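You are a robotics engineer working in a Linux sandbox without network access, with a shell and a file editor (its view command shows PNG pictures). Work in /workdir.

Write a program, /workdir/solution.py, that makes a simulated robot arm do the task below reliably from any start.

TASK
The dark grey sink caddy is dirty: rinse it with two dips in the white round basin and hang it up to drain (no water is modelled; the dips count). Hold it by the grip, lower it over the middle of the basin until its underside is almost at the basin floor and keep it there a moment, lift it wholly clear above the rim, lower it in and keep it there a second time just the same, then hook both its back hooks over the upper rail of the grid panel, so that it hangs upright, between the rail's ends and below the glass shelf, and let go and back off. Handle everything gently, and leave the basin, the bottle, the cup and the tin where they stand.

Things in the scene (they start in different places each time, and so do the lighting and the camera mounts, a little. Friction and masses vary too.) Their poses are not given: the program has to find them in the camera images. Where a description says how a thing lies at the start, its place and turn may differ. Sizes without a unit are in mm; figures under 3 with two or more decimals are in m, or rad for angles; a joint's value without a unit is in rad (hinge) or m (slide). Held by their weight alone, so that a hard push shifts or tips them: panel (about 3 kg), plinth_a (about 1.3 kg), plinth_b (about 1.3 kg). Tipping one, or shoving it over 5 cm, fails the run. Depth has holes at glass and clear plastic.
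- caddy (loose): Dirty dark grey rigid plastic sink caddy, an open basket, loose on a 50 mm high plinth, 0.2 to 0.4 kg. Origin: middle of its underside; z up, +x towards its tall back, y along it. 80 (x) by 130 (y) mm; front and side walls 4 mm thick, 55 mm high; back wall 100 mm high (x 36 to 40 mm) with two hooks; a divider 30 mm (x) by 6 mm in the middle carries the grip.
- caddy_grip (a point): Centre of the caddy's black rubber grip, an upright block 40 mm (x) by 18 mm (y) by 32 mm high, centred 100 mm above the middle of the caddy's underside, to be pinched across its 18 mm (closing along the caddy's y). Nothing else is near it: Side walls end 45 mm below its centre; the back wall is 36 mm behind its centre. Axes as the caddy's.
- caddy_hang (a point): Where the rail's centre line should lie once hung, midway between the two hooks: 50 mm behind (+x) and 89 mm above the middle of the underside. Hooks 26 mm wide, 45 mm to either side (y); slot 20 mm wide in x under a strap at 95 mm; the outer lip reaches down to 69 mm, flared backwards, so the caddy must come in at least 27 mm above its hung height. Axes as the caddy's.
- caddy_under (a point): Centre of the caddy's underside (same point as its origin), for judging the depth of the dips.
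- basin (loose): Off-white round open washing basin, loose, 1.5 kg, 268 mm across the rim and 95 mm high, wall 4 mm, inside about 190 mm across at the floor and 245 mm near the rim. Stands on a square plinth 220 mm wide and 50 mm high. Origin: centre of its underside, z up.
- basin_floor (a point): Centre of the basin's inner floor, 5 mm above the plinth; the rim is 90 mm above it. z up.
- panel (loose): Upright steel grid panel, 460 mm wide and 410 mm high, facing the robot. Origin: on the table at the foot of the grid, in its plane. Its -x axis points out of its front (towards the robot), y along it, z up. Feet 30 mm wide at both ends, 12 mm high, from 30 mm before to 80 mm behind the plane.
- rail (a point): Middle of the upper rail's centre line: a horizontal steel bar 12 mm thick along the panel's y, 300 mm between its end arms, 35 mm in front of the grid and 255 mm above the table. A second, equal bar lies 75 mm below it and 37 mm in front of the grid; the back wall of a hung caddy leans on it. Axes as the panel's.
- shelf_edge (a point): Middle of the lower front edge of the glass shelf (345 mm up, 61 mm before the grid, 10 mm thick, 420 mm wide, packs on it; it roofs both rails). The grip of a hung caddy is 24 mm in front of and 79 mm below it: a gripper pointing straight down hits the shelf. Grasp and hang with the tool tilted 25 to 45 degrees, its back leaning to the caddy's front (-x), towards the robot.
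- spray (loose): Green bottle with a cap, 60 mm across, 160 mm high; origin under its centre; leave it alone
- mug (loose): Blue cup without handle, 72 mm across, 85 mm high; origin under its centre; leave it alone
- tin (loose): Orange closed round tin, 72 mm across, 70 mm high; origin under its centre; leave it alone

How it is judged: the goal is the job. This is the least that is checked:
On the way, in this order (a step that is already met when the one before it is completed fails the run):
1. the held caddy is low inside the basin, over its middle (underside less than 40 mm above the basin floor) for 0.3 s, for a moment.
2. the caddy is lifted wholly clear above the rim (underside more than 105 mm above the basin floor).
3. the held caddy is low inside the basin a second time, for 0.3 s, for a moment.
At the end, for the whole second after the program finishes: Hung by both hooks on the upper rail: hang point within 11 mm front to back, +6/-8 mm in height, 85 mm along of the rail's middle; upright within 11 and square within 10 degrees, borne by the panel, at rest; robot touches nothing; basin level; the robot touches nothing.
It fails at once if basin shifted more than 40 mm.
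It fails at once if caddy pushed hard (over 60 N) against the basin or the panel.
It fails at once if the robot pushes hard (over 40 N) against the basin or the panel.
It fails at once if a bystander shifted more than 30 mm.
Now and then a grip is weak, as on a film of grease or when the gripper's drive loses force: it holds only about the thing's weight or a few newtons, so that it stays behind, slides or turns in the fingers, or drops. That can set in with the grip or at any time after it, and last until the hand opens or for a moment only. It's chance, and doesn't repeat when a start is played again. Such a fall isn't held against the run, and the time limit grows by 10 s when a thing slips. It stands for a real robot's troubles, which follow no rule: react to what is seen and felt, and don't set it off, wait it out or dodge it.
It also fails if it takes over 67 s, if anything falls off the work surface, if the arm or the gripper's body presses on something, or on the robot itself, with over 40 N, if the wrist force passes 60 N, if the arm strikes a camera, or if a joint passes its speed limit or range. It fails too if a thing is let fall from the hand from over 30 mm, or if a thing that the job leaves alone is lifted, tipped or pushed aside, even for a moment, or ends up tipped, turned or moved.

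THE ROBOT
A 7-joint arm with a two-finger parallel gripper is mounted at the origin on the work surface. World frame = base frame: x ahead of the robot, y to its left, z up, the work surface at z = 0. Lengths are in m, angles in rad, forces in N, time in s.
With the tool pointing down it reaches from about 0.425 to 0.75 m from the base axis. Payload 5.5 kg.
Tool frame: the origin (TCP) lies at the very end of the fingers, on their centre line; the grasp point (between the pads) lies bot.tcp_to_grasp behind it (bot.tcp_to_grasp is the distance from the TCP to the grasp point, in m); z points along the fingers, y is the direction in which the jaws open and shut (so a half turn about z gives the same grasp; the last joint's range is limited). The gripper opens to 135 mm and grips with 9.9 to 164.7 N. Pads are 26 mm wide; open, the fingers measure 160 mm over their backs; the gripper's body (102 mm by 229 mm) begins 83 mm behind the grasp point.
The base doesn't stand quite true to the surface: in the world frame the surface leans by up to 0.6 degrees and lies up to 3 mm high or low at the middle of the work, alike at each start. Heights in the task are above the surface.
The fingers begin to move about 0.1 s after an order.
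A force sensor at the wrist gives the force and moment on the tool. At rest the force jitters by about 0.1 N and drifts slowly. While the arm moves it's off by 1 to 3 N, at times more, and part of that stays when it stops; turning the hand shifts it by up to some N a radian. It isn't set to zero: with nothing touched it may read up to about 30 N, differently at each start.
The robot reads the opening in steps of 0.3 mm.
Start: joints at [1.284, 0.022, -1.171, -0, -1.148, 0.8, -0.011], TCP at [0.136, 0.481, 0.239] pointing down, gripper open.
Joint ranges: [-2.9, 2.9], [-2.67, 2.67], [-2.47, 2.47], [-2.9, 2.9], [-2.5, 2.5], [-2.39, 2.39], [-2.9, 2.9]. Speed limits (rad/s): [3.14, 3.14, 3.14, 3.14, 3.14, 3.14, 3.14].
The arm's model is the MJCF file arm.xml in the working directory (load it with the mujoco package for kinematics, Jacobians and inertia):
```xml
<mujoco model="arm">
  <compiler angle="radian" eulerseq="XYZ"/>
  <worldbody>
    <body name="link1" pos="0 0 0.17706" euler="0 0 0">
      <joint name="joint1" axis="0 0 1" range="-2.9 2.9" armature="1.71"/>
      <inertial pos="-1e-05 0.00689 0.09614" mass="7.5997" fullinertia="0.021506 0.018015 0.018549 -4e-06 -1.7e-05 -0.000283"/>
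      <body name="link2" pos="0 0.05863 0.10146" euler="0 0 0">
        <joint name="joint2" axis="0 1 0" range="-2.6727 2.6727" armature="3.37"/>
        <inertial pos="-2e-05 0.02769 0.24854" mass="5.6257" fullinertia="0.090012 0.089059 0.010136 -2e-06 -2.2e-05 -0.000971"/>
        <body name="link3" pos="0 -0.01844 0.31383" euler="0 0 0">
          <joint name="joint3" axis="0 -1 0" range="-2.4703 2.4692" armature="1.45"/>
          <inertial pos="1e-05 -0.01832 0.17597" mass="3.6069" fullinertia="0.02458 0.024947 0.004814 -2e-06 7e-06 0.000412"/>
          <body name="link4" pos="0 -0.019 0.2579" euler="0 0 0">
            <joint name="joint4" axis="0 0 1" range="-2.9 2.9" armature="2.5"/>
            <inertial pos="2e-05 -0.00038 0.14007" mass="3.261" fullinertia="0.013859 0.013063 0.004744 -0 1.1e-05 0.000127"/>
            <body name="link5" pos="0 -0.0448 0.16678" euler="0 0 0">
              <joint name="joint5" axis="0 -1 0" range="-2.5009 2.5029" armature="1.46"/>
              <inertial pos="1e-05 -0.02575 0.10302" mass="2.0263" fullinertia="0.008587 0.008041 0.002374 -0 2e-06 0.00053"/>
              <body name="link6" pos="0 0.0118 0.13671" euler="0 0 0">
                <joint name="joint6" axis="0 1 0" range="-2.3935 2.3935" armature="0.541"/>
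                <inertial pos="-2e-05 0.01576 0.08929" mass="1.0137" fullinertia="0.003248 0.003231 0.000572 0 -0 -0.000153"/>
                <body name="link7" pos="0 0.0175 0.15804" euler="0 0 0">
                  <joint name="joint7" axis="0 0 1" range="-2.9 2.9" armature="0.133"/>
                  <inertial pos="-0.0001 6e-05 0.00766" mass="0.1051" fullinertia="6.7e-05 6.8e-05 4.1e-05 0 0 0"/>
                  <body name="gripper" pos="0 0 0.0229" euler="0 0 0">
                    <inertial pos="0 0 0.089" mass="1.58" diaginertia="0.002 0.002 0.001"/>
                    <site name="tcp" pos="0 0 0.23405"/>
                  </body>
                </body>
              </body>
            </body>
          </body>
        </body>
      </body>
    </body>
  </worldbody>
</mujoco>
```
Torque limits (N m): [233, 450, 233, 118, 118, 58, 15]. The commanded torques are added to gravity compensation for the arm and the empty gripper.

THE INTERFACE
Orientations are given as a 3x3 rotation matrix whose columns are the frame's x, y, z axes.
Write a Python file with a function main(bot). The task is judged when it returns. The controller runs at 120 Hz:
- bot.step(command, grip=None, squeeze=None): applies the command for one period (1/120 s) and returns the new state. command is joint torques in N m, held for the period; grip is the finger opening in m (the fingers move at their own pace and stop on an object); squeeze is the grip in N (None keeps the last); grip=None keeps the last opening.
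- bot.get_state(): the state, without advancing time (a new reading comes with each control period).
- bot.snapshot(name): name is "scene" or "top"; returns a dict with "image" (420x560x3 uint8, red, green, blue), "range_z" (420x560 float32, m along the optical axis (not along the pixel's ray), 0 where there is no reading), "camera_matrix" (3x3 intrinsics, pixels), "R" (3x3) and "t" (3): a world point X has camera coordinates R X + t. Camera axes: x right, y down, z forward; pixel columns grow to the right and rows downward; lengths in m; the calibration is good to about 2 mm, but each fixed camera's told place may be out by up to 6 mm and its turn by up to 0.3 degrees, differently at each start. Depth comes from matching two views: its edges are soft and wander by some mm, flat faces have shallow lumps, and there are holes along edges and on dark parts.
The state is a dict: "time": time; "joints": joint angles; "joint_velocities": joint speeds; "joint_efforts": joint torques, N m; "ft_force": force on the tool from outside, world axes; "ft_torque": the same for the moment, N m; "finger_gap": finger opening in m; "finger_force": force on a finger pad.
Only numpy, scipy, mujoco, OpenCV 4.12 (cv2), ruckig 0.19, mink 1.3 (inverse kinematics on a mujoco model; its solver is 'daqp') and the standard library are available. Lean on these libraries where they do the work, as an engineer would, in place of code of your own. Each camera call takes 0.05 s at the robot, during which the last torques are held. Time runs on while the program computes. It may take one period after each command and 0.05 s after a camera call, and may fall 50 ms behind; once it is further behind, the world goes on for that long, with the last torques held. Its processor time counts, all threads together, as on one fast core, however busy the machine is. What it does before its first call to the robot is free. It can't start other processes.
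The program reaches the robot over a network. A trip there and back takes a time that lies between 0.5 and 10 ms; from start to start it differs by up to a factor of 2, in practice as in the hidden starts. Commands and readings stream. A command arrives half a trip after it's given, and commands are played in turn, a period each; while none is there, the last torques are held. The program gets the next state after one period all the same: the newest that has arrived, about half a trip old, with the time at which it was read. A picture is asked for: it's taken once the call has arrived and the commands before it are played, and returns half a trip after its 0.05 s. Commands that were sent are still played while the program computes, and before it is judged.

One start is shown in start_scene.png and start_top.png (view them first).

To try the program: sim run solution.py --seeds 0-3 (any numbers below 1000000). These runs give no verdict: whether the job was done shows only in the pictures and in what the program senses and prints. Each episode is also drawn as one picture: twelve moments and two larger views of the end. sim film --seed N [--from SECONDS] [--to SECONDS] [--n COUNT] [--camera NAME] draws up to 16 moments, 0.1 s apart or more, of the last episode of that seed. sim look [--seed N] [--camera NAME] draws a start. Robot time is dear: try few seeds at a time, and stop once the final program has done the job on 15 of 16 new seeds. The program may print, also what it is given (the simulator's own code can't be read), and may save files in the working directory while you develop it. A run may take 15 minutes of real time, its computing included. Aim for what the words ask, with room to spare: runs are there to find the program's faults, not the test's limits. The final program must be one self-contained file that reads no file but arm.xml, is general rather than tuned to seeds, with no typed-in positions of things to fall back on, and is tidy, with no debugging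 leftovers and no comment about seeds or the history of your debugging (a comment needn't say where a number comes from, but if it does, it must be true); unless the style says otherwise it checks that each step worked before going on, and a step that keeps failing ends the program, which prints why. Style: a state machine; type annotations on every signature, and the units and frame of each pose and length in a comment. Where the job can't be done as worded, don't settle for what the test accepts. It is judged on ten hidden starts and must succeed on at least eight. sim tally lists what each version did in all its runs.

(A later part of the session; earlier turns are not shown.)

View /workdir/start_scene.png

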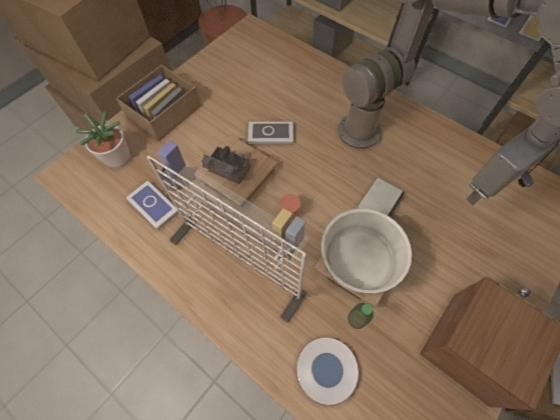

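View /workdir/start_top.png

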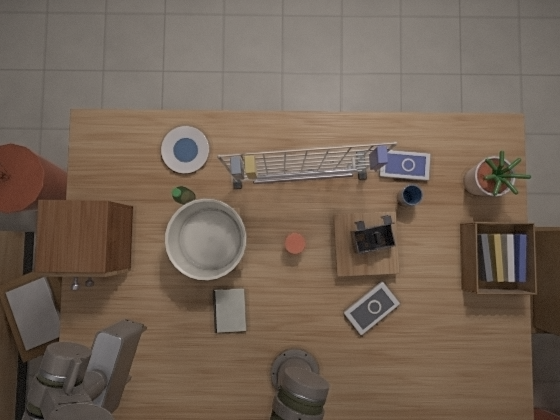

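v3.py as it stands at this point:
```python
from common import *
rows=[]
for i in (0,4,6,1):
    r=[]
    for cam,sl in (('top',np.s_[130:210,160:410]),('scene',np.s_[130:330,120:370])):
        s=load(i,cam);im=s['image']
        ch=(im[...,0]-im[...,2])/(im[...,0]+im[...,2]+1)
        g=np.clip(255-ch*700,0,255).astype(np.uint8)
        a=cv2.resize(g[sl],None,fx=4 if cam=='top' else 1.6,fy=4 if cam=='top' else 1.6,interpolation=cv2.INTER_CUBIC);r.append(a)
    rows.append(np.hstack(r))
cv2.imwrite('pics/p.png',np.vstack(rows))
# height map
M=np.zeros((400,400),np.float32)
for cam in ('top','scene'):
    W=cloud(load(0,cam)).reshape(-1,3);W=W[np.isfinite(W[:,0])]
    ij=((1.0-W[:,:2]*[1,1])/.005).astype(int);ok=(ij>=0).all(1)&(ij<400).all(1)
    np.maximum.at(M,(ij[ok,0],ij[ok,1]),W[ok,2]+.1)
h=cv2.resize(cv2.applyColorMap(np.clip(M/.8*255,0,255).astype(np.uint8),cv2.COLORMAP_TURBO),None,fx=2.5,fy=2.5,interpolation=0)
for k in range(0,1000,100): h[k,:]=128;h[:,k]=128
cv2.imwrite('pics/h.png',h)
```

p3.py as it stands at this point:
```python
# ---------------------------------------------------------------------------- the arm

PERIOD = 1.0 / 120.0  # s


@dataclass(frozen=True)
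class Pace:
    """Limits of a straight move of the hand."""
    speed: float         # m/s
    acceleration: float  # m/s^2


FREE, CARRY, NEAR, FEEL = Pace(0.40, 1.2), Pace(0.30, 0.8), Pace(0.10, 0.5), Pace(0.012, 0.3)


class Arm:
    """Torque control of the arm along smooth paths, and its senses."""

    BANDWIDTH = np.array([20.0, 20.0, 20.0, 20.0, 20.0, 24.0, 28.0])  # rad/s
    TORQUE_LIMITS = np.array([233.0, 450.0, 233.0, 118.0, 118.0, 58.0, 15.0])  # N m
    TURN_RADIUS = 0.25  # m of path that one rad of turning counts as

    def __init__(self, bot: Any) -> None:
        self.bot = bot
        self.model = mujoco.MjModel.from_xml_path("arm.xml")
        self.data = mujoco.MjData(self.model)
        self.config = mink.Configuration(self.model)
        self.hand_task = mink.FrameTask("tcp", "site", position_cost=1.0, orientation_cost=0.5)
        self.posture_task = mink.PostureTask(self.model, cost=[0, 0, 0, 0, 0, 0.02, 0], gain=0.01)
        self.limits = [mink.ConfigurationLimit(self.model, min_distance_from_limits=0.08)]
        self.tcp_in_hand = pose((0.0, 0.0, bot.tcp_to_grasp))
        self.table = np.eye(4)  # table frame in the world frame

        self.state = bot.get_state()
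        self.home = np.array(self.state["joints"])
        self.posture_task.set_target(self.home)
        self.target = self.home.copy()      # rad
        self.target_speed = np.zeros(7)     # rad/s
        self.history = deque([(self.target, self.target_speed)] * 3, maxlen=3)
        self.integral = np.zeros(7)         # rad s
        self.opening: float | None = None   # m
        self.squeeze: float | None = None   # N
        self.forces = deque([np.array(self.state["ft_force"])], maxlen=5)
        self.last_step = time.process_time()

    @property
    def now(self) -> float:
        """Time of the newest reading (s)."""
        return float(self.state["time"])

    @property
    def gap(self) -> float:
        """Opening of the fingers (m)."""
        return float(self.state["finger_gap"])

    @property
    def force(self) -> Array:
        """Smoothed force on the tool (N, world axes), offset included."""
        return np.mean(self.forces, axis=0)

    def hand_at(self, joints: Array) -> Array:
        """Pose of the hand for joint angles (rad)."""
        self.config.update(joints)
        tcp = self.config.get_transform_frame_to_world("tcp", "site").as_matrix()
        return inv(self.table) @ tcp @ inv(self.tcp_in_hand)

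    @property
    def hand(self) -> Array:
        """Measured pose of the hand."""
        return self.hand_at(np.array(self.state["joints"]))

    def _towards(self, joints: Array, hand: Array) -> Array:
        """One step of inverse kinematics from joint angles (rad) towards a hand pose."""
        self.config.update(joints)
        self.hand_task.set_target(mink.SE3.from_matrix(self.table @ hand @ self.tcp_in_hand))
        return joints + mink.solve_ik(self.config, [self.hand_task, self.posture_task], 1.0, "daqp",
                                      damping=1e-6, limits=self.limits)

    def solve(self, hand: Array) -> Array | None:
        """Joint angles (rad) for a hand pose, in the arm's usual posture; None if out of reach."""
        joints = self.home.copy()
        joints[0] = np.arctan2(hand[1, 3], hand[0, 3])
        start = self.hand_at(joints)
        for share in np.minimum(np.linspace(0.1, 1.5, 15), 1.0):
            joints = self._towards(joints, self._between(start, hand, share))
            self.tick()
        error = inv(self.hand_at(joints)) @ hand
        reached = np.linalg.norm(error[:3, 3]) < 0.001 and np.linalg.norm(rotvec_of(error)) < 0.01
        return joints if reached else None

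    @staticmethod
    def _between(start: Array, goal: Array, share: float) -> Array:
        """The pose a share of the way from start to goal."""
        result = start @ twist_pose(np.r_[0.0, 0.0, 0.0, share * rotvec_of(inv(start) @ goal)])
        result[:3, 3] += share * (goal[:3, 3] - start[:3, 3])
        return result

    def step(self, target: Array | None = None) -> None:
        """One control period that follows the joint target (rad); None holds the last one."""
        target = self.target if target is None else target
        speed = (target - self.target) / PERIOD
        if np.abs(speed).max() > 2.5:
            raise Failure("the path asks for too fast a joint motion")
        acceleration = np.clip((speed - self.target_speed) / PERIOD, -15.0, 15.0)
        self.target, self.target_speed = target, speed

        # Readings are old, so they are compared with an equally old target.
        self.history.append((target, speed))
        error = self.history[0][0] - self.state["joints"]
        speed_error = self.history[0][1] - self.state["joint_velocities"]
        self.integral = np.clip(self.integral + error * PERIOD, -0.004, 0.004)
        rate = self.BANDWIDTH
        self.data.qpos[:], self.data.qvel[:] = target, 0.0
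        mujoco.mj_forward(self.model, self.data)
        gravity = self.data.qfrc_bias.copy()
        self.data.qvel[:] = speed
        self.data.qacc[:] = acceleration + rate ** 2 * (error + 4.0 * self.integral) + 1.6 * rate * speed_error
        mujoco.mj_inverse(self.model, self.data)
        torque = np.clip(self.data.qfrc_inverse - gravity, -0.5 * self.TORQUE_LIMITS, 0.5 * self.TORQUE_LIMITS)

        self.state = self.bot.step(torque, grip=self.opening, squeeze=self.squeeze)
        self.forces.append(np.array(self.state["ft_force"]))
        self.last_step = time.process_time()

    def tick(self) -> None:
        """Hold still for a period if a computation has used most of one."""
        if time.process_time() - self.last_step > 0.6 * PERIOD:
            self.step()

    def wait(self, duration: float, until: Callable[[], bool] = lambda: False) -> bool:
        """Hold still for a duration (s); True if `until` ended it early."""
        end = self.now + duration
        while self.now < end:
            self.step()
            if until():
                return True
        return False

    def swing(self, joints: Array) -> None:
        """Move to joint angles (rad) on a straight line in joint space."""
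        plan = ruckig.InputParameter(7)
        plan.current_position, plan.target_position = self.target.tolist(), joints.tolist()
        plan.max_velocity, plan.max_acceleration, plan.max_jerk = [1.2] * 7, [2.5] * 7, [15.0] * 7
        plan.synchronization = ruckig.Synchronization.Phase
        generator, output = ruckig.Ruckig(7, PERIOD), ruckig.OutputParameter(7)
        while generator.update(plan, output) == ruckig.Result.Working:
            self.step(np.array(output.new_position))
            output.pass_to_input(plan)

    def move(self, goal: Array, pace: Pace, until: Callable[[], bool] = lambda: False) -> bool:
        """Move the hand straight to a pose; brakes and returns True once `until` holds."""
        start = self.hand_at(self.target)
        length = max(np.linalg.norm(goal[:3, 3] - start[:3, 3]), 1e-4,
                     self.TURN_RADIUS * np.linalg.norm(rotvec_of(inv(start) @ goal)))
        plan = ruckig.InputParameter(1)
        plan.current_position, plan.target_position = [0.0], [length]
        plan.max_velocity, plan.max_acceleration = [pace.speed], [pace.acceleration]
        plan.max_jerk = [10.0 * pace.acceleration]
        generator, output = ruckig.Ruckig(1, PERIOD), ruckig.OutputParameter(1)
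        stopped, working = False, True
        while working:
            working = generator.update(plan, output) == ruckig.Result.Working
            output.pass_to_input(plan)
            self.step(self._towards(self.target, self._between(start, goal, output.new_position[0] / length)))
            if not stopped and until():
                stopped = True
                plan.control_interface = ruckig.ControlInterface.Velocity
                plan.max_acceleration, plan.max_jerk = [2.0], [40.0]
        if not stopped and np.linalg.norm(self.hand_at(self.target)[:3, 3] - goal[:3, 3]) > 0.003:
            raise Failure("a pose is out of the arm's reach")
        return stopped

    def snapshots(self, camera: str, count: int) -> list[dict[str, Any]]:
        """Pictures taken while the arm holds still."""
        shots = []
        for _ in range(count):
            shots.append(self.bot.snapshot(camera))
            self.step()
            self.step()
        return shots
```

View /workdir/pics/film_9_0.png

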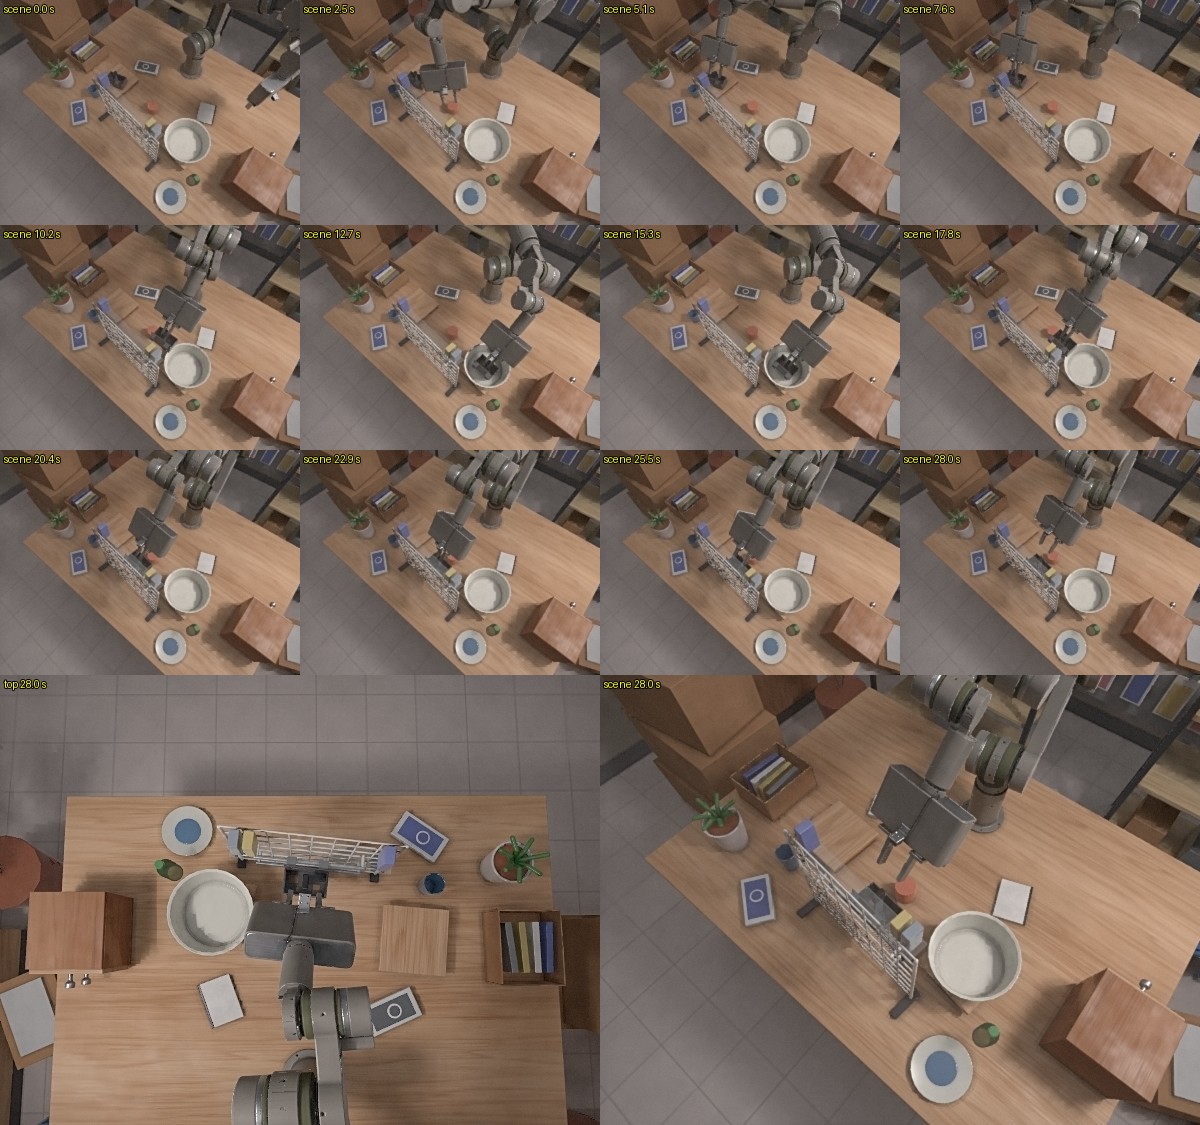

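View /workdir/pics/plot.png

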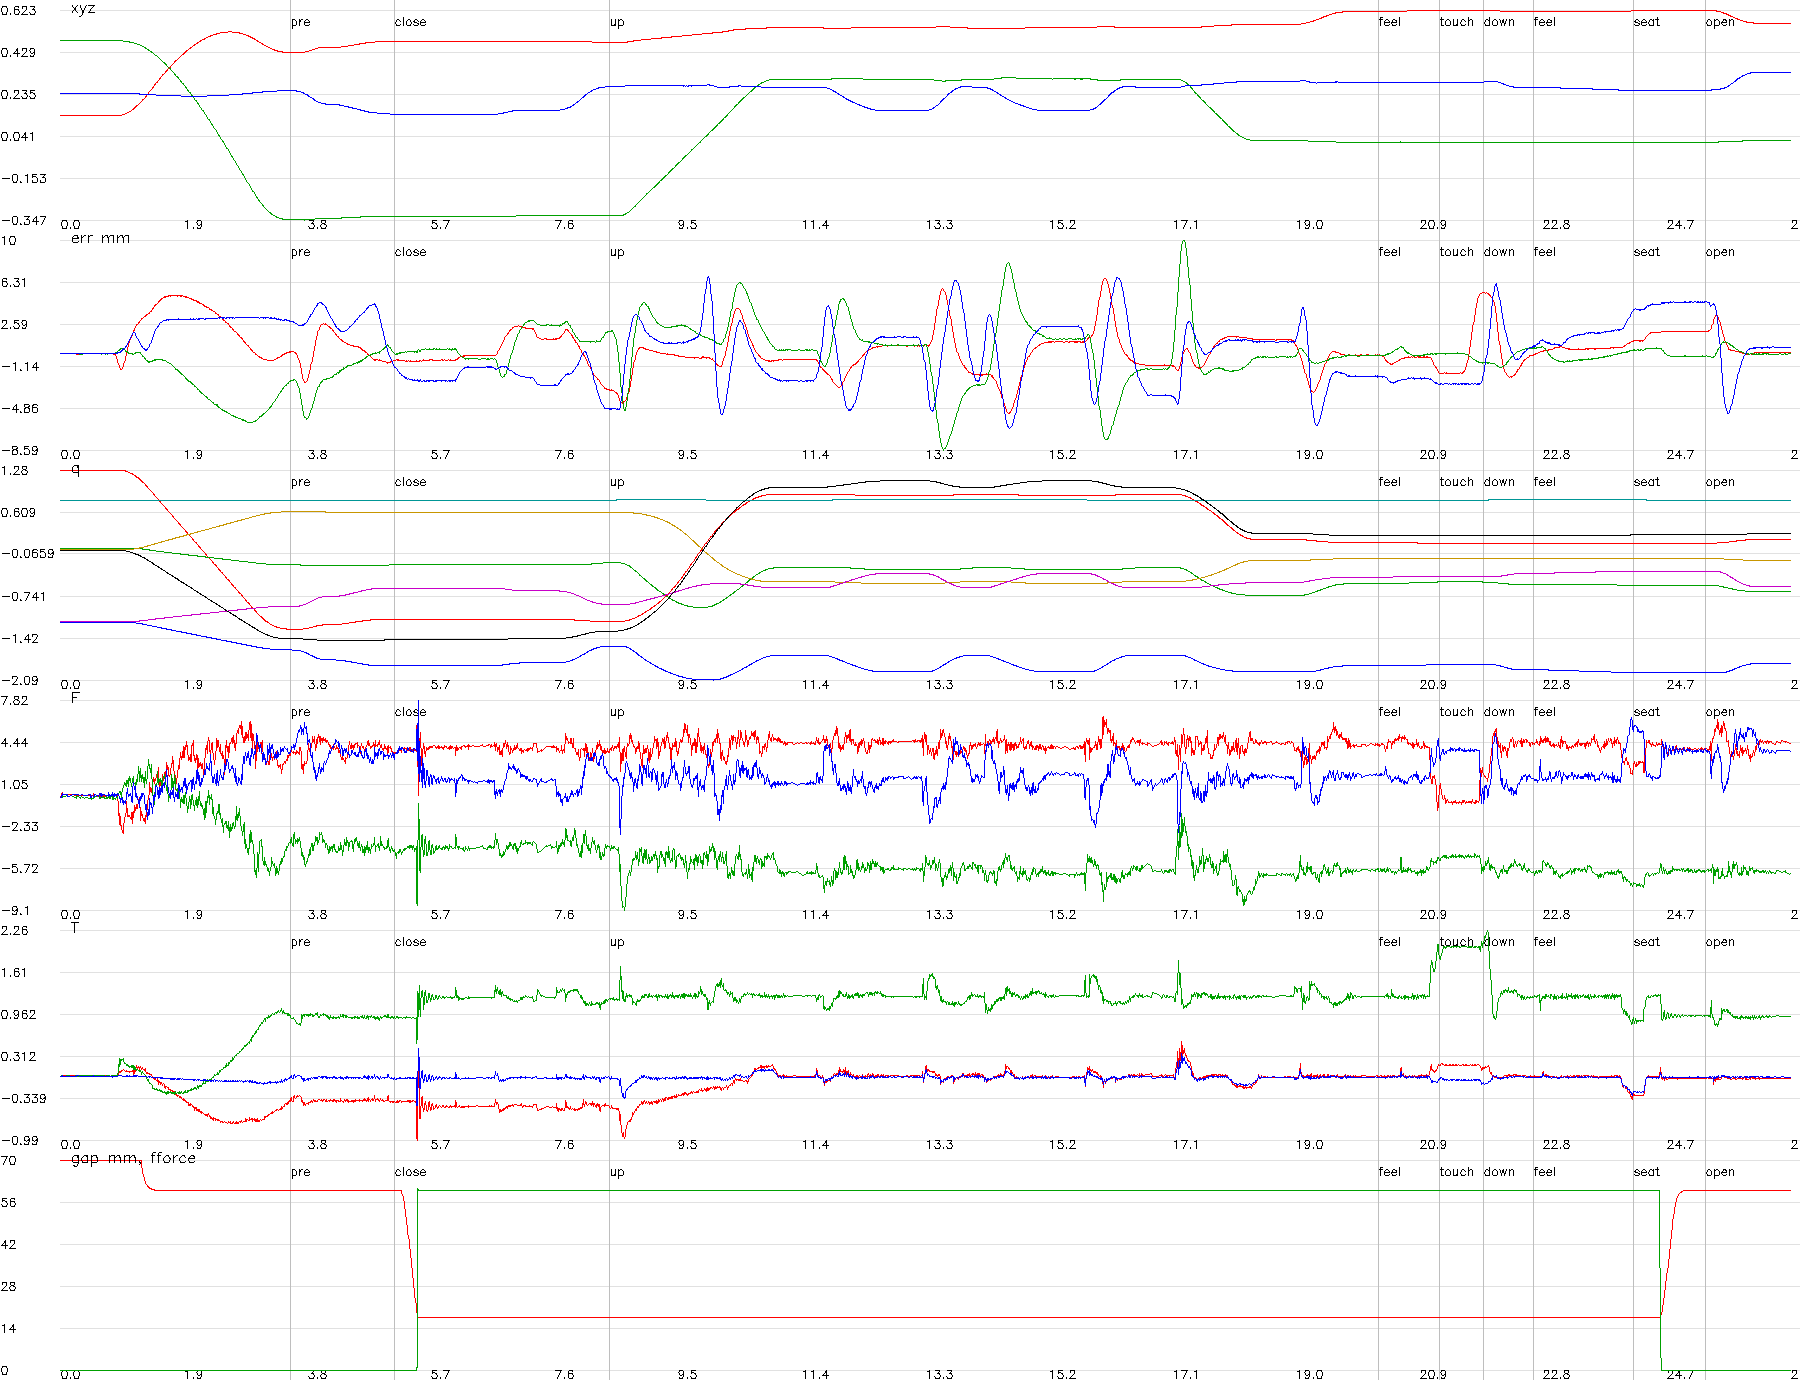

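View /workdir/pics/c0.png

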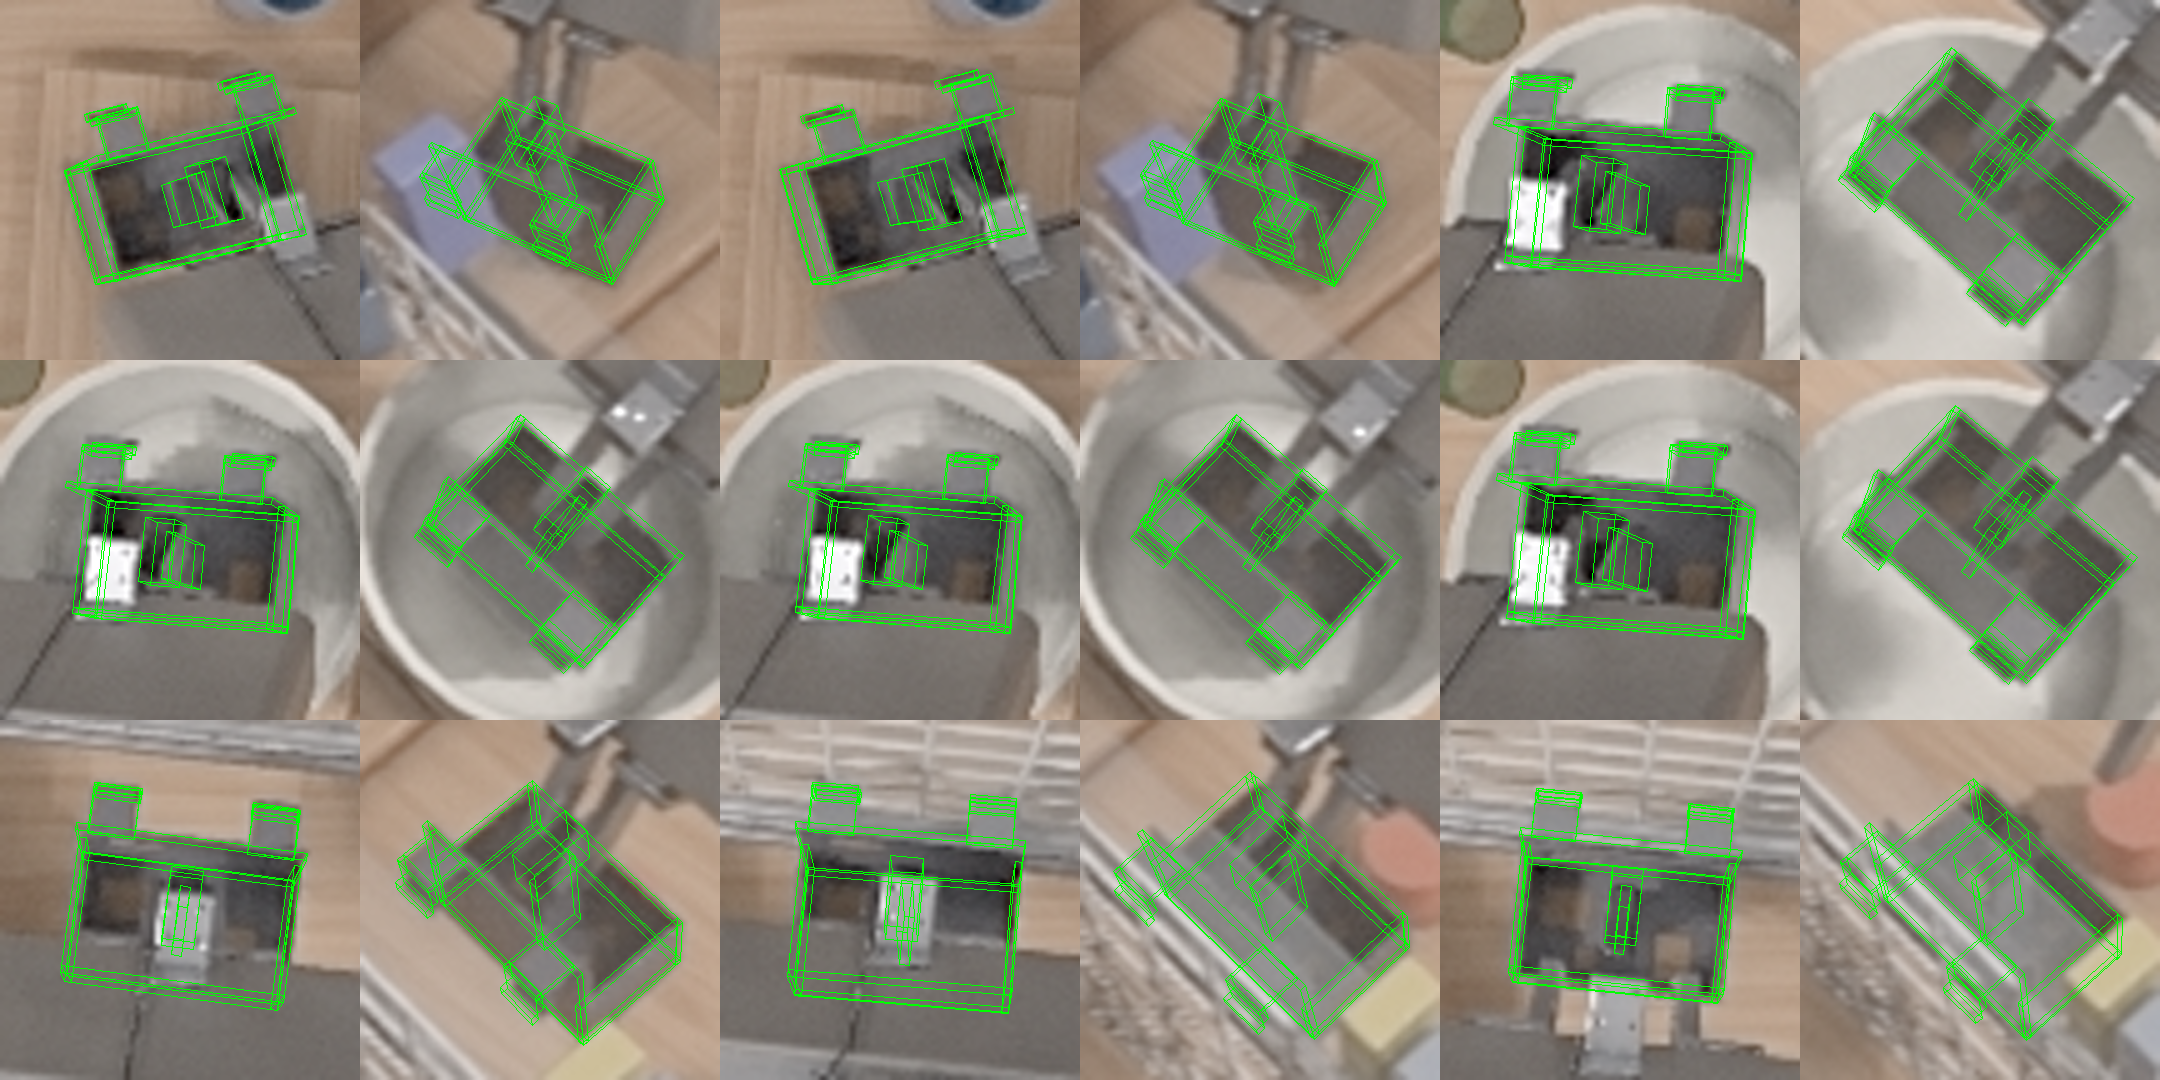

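```bash
cd /workdir; cat > fr.py <<'E'
import sys,pickle,numpy as np,mujoco,cv2
from scipy.signal import savgol_filter as sg
L,M,K=pickle.load(open(sys.argv[1],'rb'))
m=mujoco.MjModel.from_xml_path('arm.xml');d=mujoco.MjData(m)
q,v,ef=L[:,1:8],L[:,23:30],L[:,30:37]
print(np.unique(np.round(np.diff(L[:,0])*120,1),return_counts=True))
a=sg(v,9,2,deriv=1,delta=1/120,axis=0);R=[]
for i in range(len(L)):
    d.qpos[:]=q[i];d.qvel[:]=v[i];d.qacc[:]=a[i];mujoco.mj_inverse(m,d);R.append(ef[i]-d.qfrc_inverse)
R=sg(np.array(R),9,2,axis=0);ims=[]
for j in range(7):
    k=abs(v[:,j])>.03
    A=np.c_[np.sign(v[k,j]),v[k,j],np.ones(k.sum())];c=np.linalg.lstsq(A,R[k,j],rcond=None)[0];print(j+1,c.round(2),np.std(A@c-R[k,j]).round(2),k.sum())
    im=np.full((400,450,3),255,np.uint8);s=abs(R[:,j]).max()
    for x,y in zip(v[:,j],R[:,j]): cv2.circle(im,(int(225+np.arcsinh(x/.02)*45),int(200-y/s*190)),1,(0,0,0))
    cv2.putText(im,'%d %.1f'%(j+1,s),(5,15),0,.5,0);ims.append(im)
ims.append(im*0);cv2.imwrite('pics/p.png',np.vstack([np.hstack(ims[:4]),np.hstack(ims[4:])]))
mv=abs(v[:,0])>.5;print('lag steps',np.median((L[mv,8]-q[mv,0])/v[mv,0]*120))
E
python fr.py data/r500621464982.pkl
```

View /workdir/pics/p.png

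```text
(array([1., 7., 8.]), array([2878,   31,   12]))
1 [11.52  3.63  0.14] 0.85 1245
2 [29.63 12.6  -0.96] 1.45 1266
3 [16.46  4.82  1.18] 0.79 1589
4 [ 8.29  6.16 -0.16] 0.44 1014
5 [5.55 3.89 0.39] 0.46 1445
6 [ 4.5  11.11 -0.4 ] 0.29 75
7 [ 0.92  0.48 -0.  ] 0.01 1374
lag steps 1.1506512794000083
```

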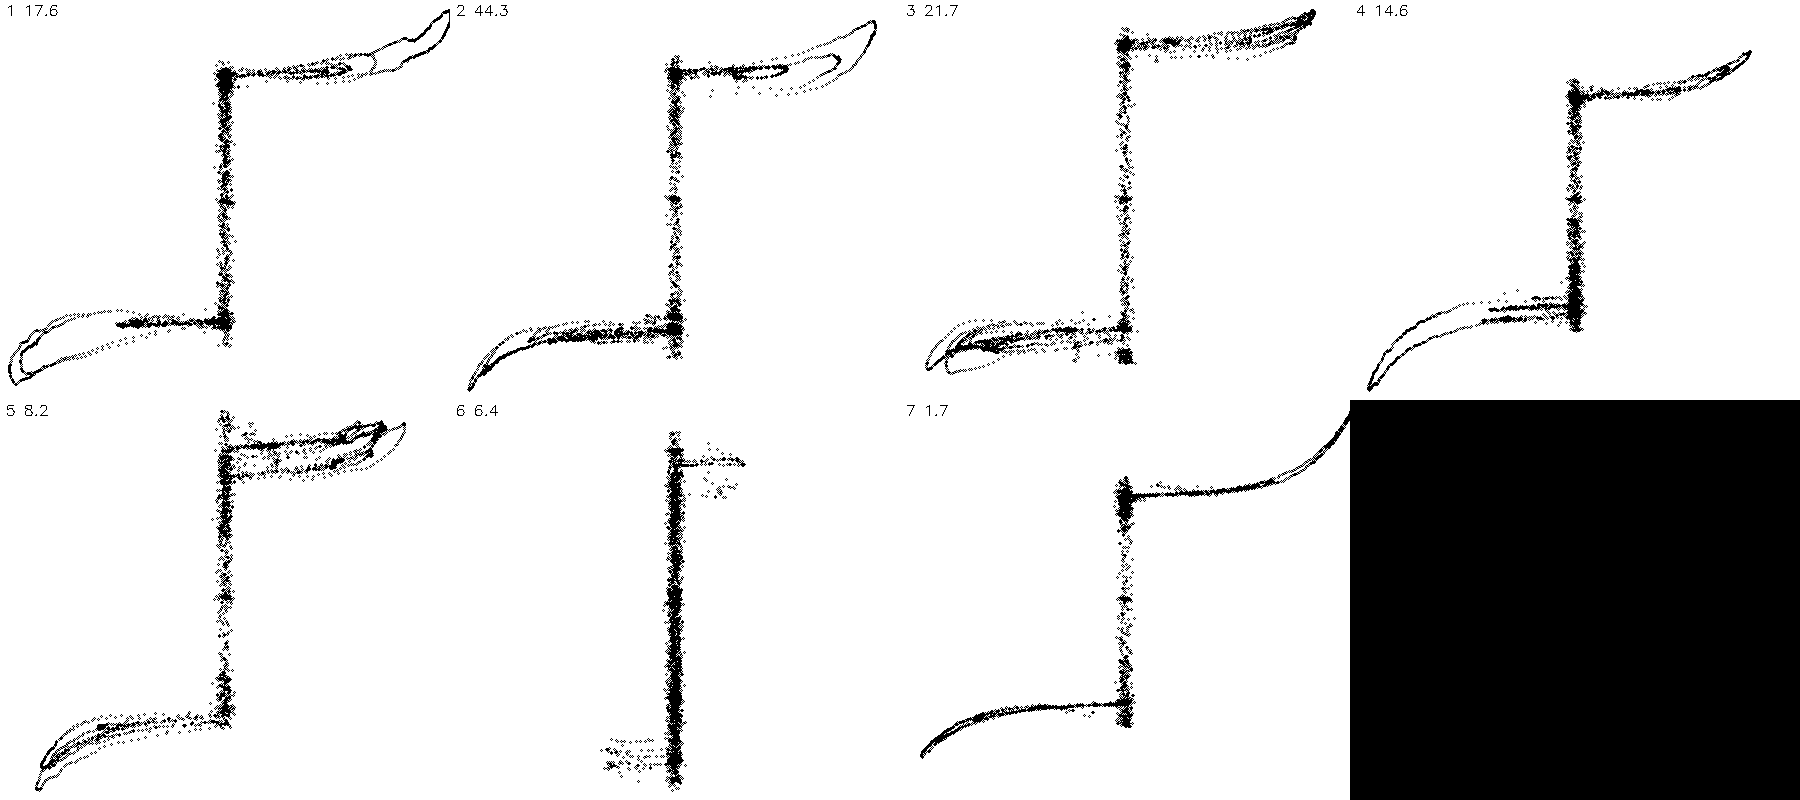

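```bash
cd /workdir; python - <<'E'
s=open('p3.py').read()
s=s.replace('''    TURN_RADIUS =''','''    DRY_FRICTION = np.array([11.0, 28.0, 15.5, 7.8, 5.2, 4.5, 0.85])  # N m, from logged moves
    VISCOUS_FRICTION = np.array([3.6, 12.0, 4.8, 6.0, 3.9, 3.0, 0.5])  # N m s/rad, likewise
    WRIST_BEND = 0.1    # rad, joint 6: keeps the forearm clear of the upper arm near the base
    TURN_RADIUS =''')
s=s.replace('''        self.posture_task.set_target(self.home)
        self.target = self.home.copy()      # rad
''','''        self.target = self.home.copy()      # rad
        self.home[5] = self.WRIST_BEND
        self.posture_task.set_target(self.home)
''')
s=s.replace('''        torque = np.clip(self.data.qfrc_inverse - gravity, -0.5 * self.TORQUE_LIMITS, 0.5 * self.TORQUE_LIMITS)
''','''        friction = self.DRY_FRICTION * np.tanh((speed + KE * error) / V0) + self.VISCOUS_FRICTION * speed
        torque = np.clip(self.data.qfrc_inverse - gravity + friction, -self.TORQUE_LIMITS, self.TORQUE_LIMITS)
''').replace('4.0 * self.integral','KI * self.integral').replace('-0.004, 0.004','-IM, IM')
open('p3.py','w').write(s)
E
cat > fake.py <<'E'
class Fake:
    tcp_to_grasp=.0115
    def __init__(s,fs,delay,lag=.004):
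        s.m=mujoco.MjModel.from_xml_path('arm.xml');s.m.opt.timestep=1/960;s.d=mujoco.MjData(s.m);s.g=mujoco.MjData(s.m)
        s.m.dof_frictionloss[:]=fs*np.array([11.5,29.6,16.5,8.3,5.5,4.8,.92]);s.m.dof_damping[:]=[3.6,12,4.8,6,3.9,3,.5];s.m.opt.noslip_iterations=5
        s.d.qpos[:]=[1.284,0.022,-1.171,0,-1.148,.8,-.011];s.q=deque([np.zeros(7)]*delay);s.u=np.zeros(7);s.lag=lag;s.log=[]
    def get_state(s): return dict(time=s.d.time,joints=s.d.qpos+np.random.randn(7)*2e-5,joint_velocities=s.d.qvel+np.random.randn(7)*.002,ft_force=np.zeros(3),ft_torque=np.zeros(3),finger_gap=.018,finger_force=60)
    def step(s,u,grip=None,squeeze=None):
        for k in range(8):
            s.q.append(u);s.u+=(s.q.popleft()-s.u)*min(1,s.m.opt.timestep/s.lag)
            s.g.qpos[:]=s.d.qpos;mujoco.mj_forward(s.m,s.g);s.d.qfrc_applied[:]=s.u+s.g.qfrc_bias;s.d.xfrc_applied[-1,2]=-4;mujoco.mj_step(s.m,s.d)
        return s.get_state()
E
cat > t2.py <<'E'
exec(open('p1.py').read()+open('p3.py').read()+open('fake.py').read())
G=pose(GRIP,0,np.pi-np.radians(35))
KE,V0,KI,IM=0,.01,4,.004
for wb in(.8,.4,.1,-.2):
    Arm.WRIST_BEND=wb;a=Arm(Fake(1,8));a.tick=lambda:None;print('wb',wb)
    for p,y in(((.38,0,.12),0),((.38,0,0),0),((.36,.22,.05),.45),((.36,.22,.05),-.45),((.36,.36,.05),-.5),((.56,.36,.05),-.5),((.66,0,.2),0),((.3,.1,0),0)):
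        q=a.solve(pose(p,y)@G)
        if q is None: print(p,None);continue
        a.hand_at(q);X=a.config.data.xpos
        print('  ',p,y,q.round(2),'elbow',X[3].round(2),'j5',X[5].round(2),'j6',X[6].round(2))
Arm.WRIST_BEND=.1
for KE,V0,KI,IM in((0,.005,4,.002),(5,.005,4,.002),(10,.01,4,.002),(10,.01,2,.002),(5,.003,3,.001),(20,.01,3,.001)):
  r=[]
  for fs,dl in((1,8),(.75,16),(1.25,16),(1,22)):
    a=Arm(Fake(fs,dl));E=[];st=a.step
    def step(t=None):
        st(t);E.append((a.hand[:3,3]-a.hand_at(a.history[1][0])[:3,3],a.bot.d.qvel.copy()))
    a.swing(a.solve(pose((.5,.3,.18))@G));a.step=step;fin=[];jit=[]
    for p,pc in(((.5,.3,.07),CARRY),((.5,.3,.18),CARRY),((.55,0,.2),CARRY),((.61,0,.2),NEAR),((.625,0,.2),FEEL),((.62,0,.2),NEAR),((.62,0,.18),FEEL)):
        n=len(E);a.move(pose(p)@G,pc);mx=max(np.linalg.norm(e[0]) for e in E[n:]);a.wait(.3);fin.append((mx,np.linalg.norm(E[-1][0])));jit.append(max(abs(e[1]).max() for e in E[-10:]))
    fin=np.array(fin)*1e3;r.append('max %.1f feel %.1f fin %.1f jit %.3f'%(fin[:,0].max(),fin[[4,6],0].max(),fin[:,1].max(),max(jit)))
  print(KE,V0,KI,IM,' | '.join(r))
E
python t2.py
```

```text
wb 0.8
   (0.38, 0, 0.12) 0 [-0.06 -1.5  -2.37  0.04 -0.86  0.8  -0.05] elbow [-0.31  0.06  0.3 ] j5 [ 0.01 -0.02  0.57] j6 [ 0.15 -0.02  0.55]
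   (0.38, 0, 0) 0 [-0.08 -1.25 -2.39  0.05 -1.55 -0.16 -0.08] elbow [-0.29  0.06  0.38] j5 [ 0.09 -0.03  0.55] j6 [ 0.15 -0.02  0.43]
   (0.36, 0.22, 0.05) 0.45 [ 0.74 -1.27 -2.39 -0.17 -1.07  0.36  0.26] elbow [-0.25 -0.17  0.37] j5 [0.07 0.04 0.56] j6 [0.16 0.11 0.48]
   (0.36, 0.22, 0.05) -0.45 [ 1.28 -0.54 -2.09 -0.61 -0.88  0.8   1.68] elbow [-0.09 -0.14  0.55] j5 [0.09 0.25 0.58] j6 [0.17 0.32 0.49]
   (0.36, 0.36, 0.05) -0.5 [ 1.35 -0.04 -1.67 -0.59 -0.88  0.8   1.84] elbow [-0.04 -0.    0.59] j5 [0.11 0.4  0.59] j6 [0.17 0.47 0.49]
   (0.56, 0.36, 0.05) -0.5 [ 0.99  0.2  -1.45 -0.61 -0.65  0.8   1.55] elbow [0.   0.08 0.59] j5 [0.28 0.4  0.57] j6 [0.37 0.46 0.49]
   (0.66, 0, 0.2) 0 [-0.01 -0.4  -1.77  0.01 -0.37  0.8  -0.02] elbow [-0.12  0.04  0.57] j5 [ 0.29 -0.03  0.65] j6 [ 0.43 -0.02  0.63]
   (0.3, 0.1, 0) 0 [ 1.52 -1.06 -2.39 -0.62 -2.01 -0.27  1.39] elbow [-0.05 -0.27  0.43] j5 [0.02 0.13 0.56] j6 [0.08 0.1  0.44]
wb 0.4
   (0.38, 0, 0.12) 0 [-0.08 -1.3  -2.21  0.04 -1.23  0.4  -0.06] elbow [-0.3   0.06  0.36] j5 [ 0.03 -0.03  0.62] j6 [ 0.15 -0.02  0.55]
   (0.38, 0, 0) 0 [-0.08 -1.25 -2.39  0.05 -1.55 -0.16 -0.08] elbow [-0.29  0.06  0.38] j5 [ 0.09 -0.03  0.55] j6 [ 0.15 -0.02  0.43]
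   (0.36, 0.22, 0.05) 0.45 [ 0.74 -1.26 -2.39 -0.17 -1.08  0.35  0.26] elbow [-0.25 -0.17  0.37] j5 [0.08 0.04 0.56] j6 [0.16 0.11 0.48]
   (0.36, 0.22, 0.05) -0.45 [ 1.32 -0.37 -1.92 -0.6  -1.3   0.4   1.72] elbow [-0.07 -0.1   0.57] j5 [0.09 0.3  0.6 ] j6 [0.17 0.32 0.49]
   (0.36, 0.36, 0.05) -0.5 [ 1.38  0.12 -1.47 -0.59 -1.33  0.4   1.84] elbow [-0.03  0.04  0.59] j5 [0.1  0.45 0.61] j6 [0.17 0.47 0.49]
   (0.56, 0.36, 0.05) -0.5 [ 1.03  0.35 -1.22 -0.61 -1.15  0.4   1.54] elbow [0.02 0.11 0.57] j5 [0.29 0.45 0.6 ] j6 [0.37 0.46 0.49]
   (0.66, 0, 0.2) 0 [-0.02 -0.3  -1.57  0.01 -0.86  0.4  -0.02] elbow [-0.09  0.04  0.58] j5 [ 0.31 -0.03  0.7 ] j6 [ 0.43 -0.02  0.63]
   (0.3, 0.1, 0) 0 [ 1.52 -1.06 -2.39 -0.62 -2.01 -0.27  1.39] elbow [-0.05 -0.27  0.43] j5 [0.02 0.13 0.56] j6 [0.08 0.1  0.44]
wb 0.1
   (0.38, 0, 0.12) 0 [-0.08 -1.15 -2.1   0.05 -1.49  0.1  -0.07] elbow [-0.28  0.06  0.41] j5 [ 0.06 -0.03  0.65] j6 [ 0.15 -0.02  0.55]
   (0.38, 0, 0) 0 [-0.08 -1.25 -2.39  0.05 -1.55 -0.16 -0.08] elbow [-0.29  0.06  0.38] j5 [ 0.09 -0.03  0.55] j6 [ 0.15 -0.02  0.43]
   (0.36, 0.22, 0.05) 0.45 [ 0.76 -1.12 -2.29 -0.18 -1.29  0.1   0.29] elbow [-0.23 -0.16  0.41] j5 [0.09 0.06 0.59] j6 [0.16 0.11 0.48]
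   (0.36, 0.22, 0.05) -0.45 [ 1.32 -0.24 -1.81 -0.6  -1.59  0.1   1.74] elbow [-0.06 -0.06  0.58] j5 [0.1  0.34 0.61] j6 [0.17 0.32 0.49]
   (0.36, 0.36, 0.05) -0.5 [ 1.39  0.25 -1.31 -0.59 -1.65  0.1   1.83] elbow [-0.03  0.08  0.58] j5 [0.11 0.49 0.61] j6 [0.17 0.47 0.49]
   (0.56, 0.36, 0.05) -0.5 [ 1.04  0.49 -1.02 -0.61 -1.5   0.1   1.51] elbow [0.04 0.15 0.56] j5 [0.3  0.48 0.61] j6 [0.37 0.46 0.49]
   (0.66, 0, 0.2) 0 [-0.02 -0.19 -1.4   0.01 -1.22  0.1  -0.02] elbow [-0.06  0.04  0.59] j5 [ 0.34 -0.03  0.73] j6 [ 0.43 -0.02  0.63]
   (0.3, 0.1, 0) 0 [ 1.52 -1.06 -2.39 -0.62 -2.01 -0.27  1.39] elbow [-0.05 -0.27  0.43] j5 [0.02 0.13 0.56] j6 [0.08 0.1  0.44]
wb -0.2
   (0.38, 0, 0.12) 0 [-0.08 -1.   -2.    0.05 -1.73 -0.2  -0.07] elbow [-0.26  0.06  0.45] j5 [ 0.09 -0.03  0.67] j6 [ 0.15 -0.02  0.55]
   (0.38, 0, 0) 0 [-0.08 -1.22 -2.38  0.05 -1.58 -0.2  -0.08] elbow [-0.29  0.06  0.39] j5 [ 0.09 -0.03  0.55] j6 [ 0.15 -0.02  0.43]
   (0.36, 0.22, 0.05) 0.45 [ 0.77 -0.96 -2.18 -0.18 -1.53 -0.2   0.31] elbow [-0.21 -0.15  0.46] j5 [0.12 0.08 0.61] j6 [0.16 0.11 0.48]
   (0.36, 0.22, 0.05) -0.45 [ 1.32 -0.11 -1.71 -0.6  -1.86 -0.2   1.75] elbow [-0.05 -0.02  0.59] j5 [0.11 0.37 0.6 ] j6 [0.17 0.32 0.49]
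   (0.36, 0.36, 0.05) -0.5 [ 1.37  0.38 -1.17 -0.59 -1.96 -0.2   1.81] elbow [-0.02  0.12  0.57] j5 [0.12 0.53 0.6 ] j6 [0.17 0.47 0.49]
   (0.56, 0.36, 0.05) -0.5 [ 1.04  0.66 -0.78 -0.61 -1.86 -0.2   1.47] elbow [0.06 0.19 0.53] j5 [0.32 0.52 0.61] j6 [0.37 0.46 0.49]
   (0.66, 0, 0.2) 0 [-0.02 -0.06 -1.23  0.01 -1.56 -0.2  -0.02] elbow [-0.02  0.04  0.59] j5 [ 0.37 -0.03  0.76] j6 [ 0.43 -0.02  0.63]
   (0.3, 0.1, 0) 0 [ 1.51 -1.05 -2.39 -0.62 -2.02 -0.29  1.39] elbow [-0.06 -0.27  0.43] j5 [0.02 0.13 0.56] j6 [0.08 0.1  0.44]
0 0.005 4 0.002 max 3.5 feel 1.5 fin 1.6 jit 0.000 | max 3.2 feel 2.5 fin 2.4 jit 0.007 | max 6.1 feel 4.4 fin 4.4 jit 0.000 | max 3.9 feel 1.6 fin 1.4 jit 0.016
5 0.005 4 0.002 max 1.8 feel 1.2 fin 0.8 jit 0.005 | max 2.9 feel 0.6 fin 0.5 jit 0.011 | max 4.7 feel 2.1 fin 1.1 jit 0.015 | max 2.4 feel 1.1 fin 0.6 jit 0.003
10 0.01 4 0.002 max 2.1 feel 1.2 fin 0.9 jit 0.005 | max 2.7 feel 0.9 fin 0.8 jit 0.003 | max 5.2 feel 2.1 fin 1.2 jit 0.014 | max 3.0 feel 1.0 fin 0.8 jit 0.004
10 0.01 2 0.002 max 1.6 feel 1.2 fin 1.2 jit 0.003 | max 2.4 feel 1.5 fin 0.8 jit 0.000 | max 4.4 feel 2.5 fin 2.3 jit 0.013 | max 1.8 feel 0.9 fin 1.1 jit 0.003
5 0.003 3 0.001 max 1.1 feel 0.5 fin 0.5 jit 0.002 | max 3.8 feel 2.0 fin 1.2 jit 0.104 | max 4.2 feel 2.6 fin 2.5 jit 0.013 | max 1.8 feel 0.8 fin 0.5 jit 0.002
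20 0.01 3 0.001 max 1.6 feel 0.7 fin 0.7 jit 0.002 | max 2.3 feel 1.5 fin 0.4 jit 0.115 | max 4.3 feel 2.7 fin 2.5 jit 0.013 | max 2.0 feel 0.7 fin 0.6 jit 2.810
```

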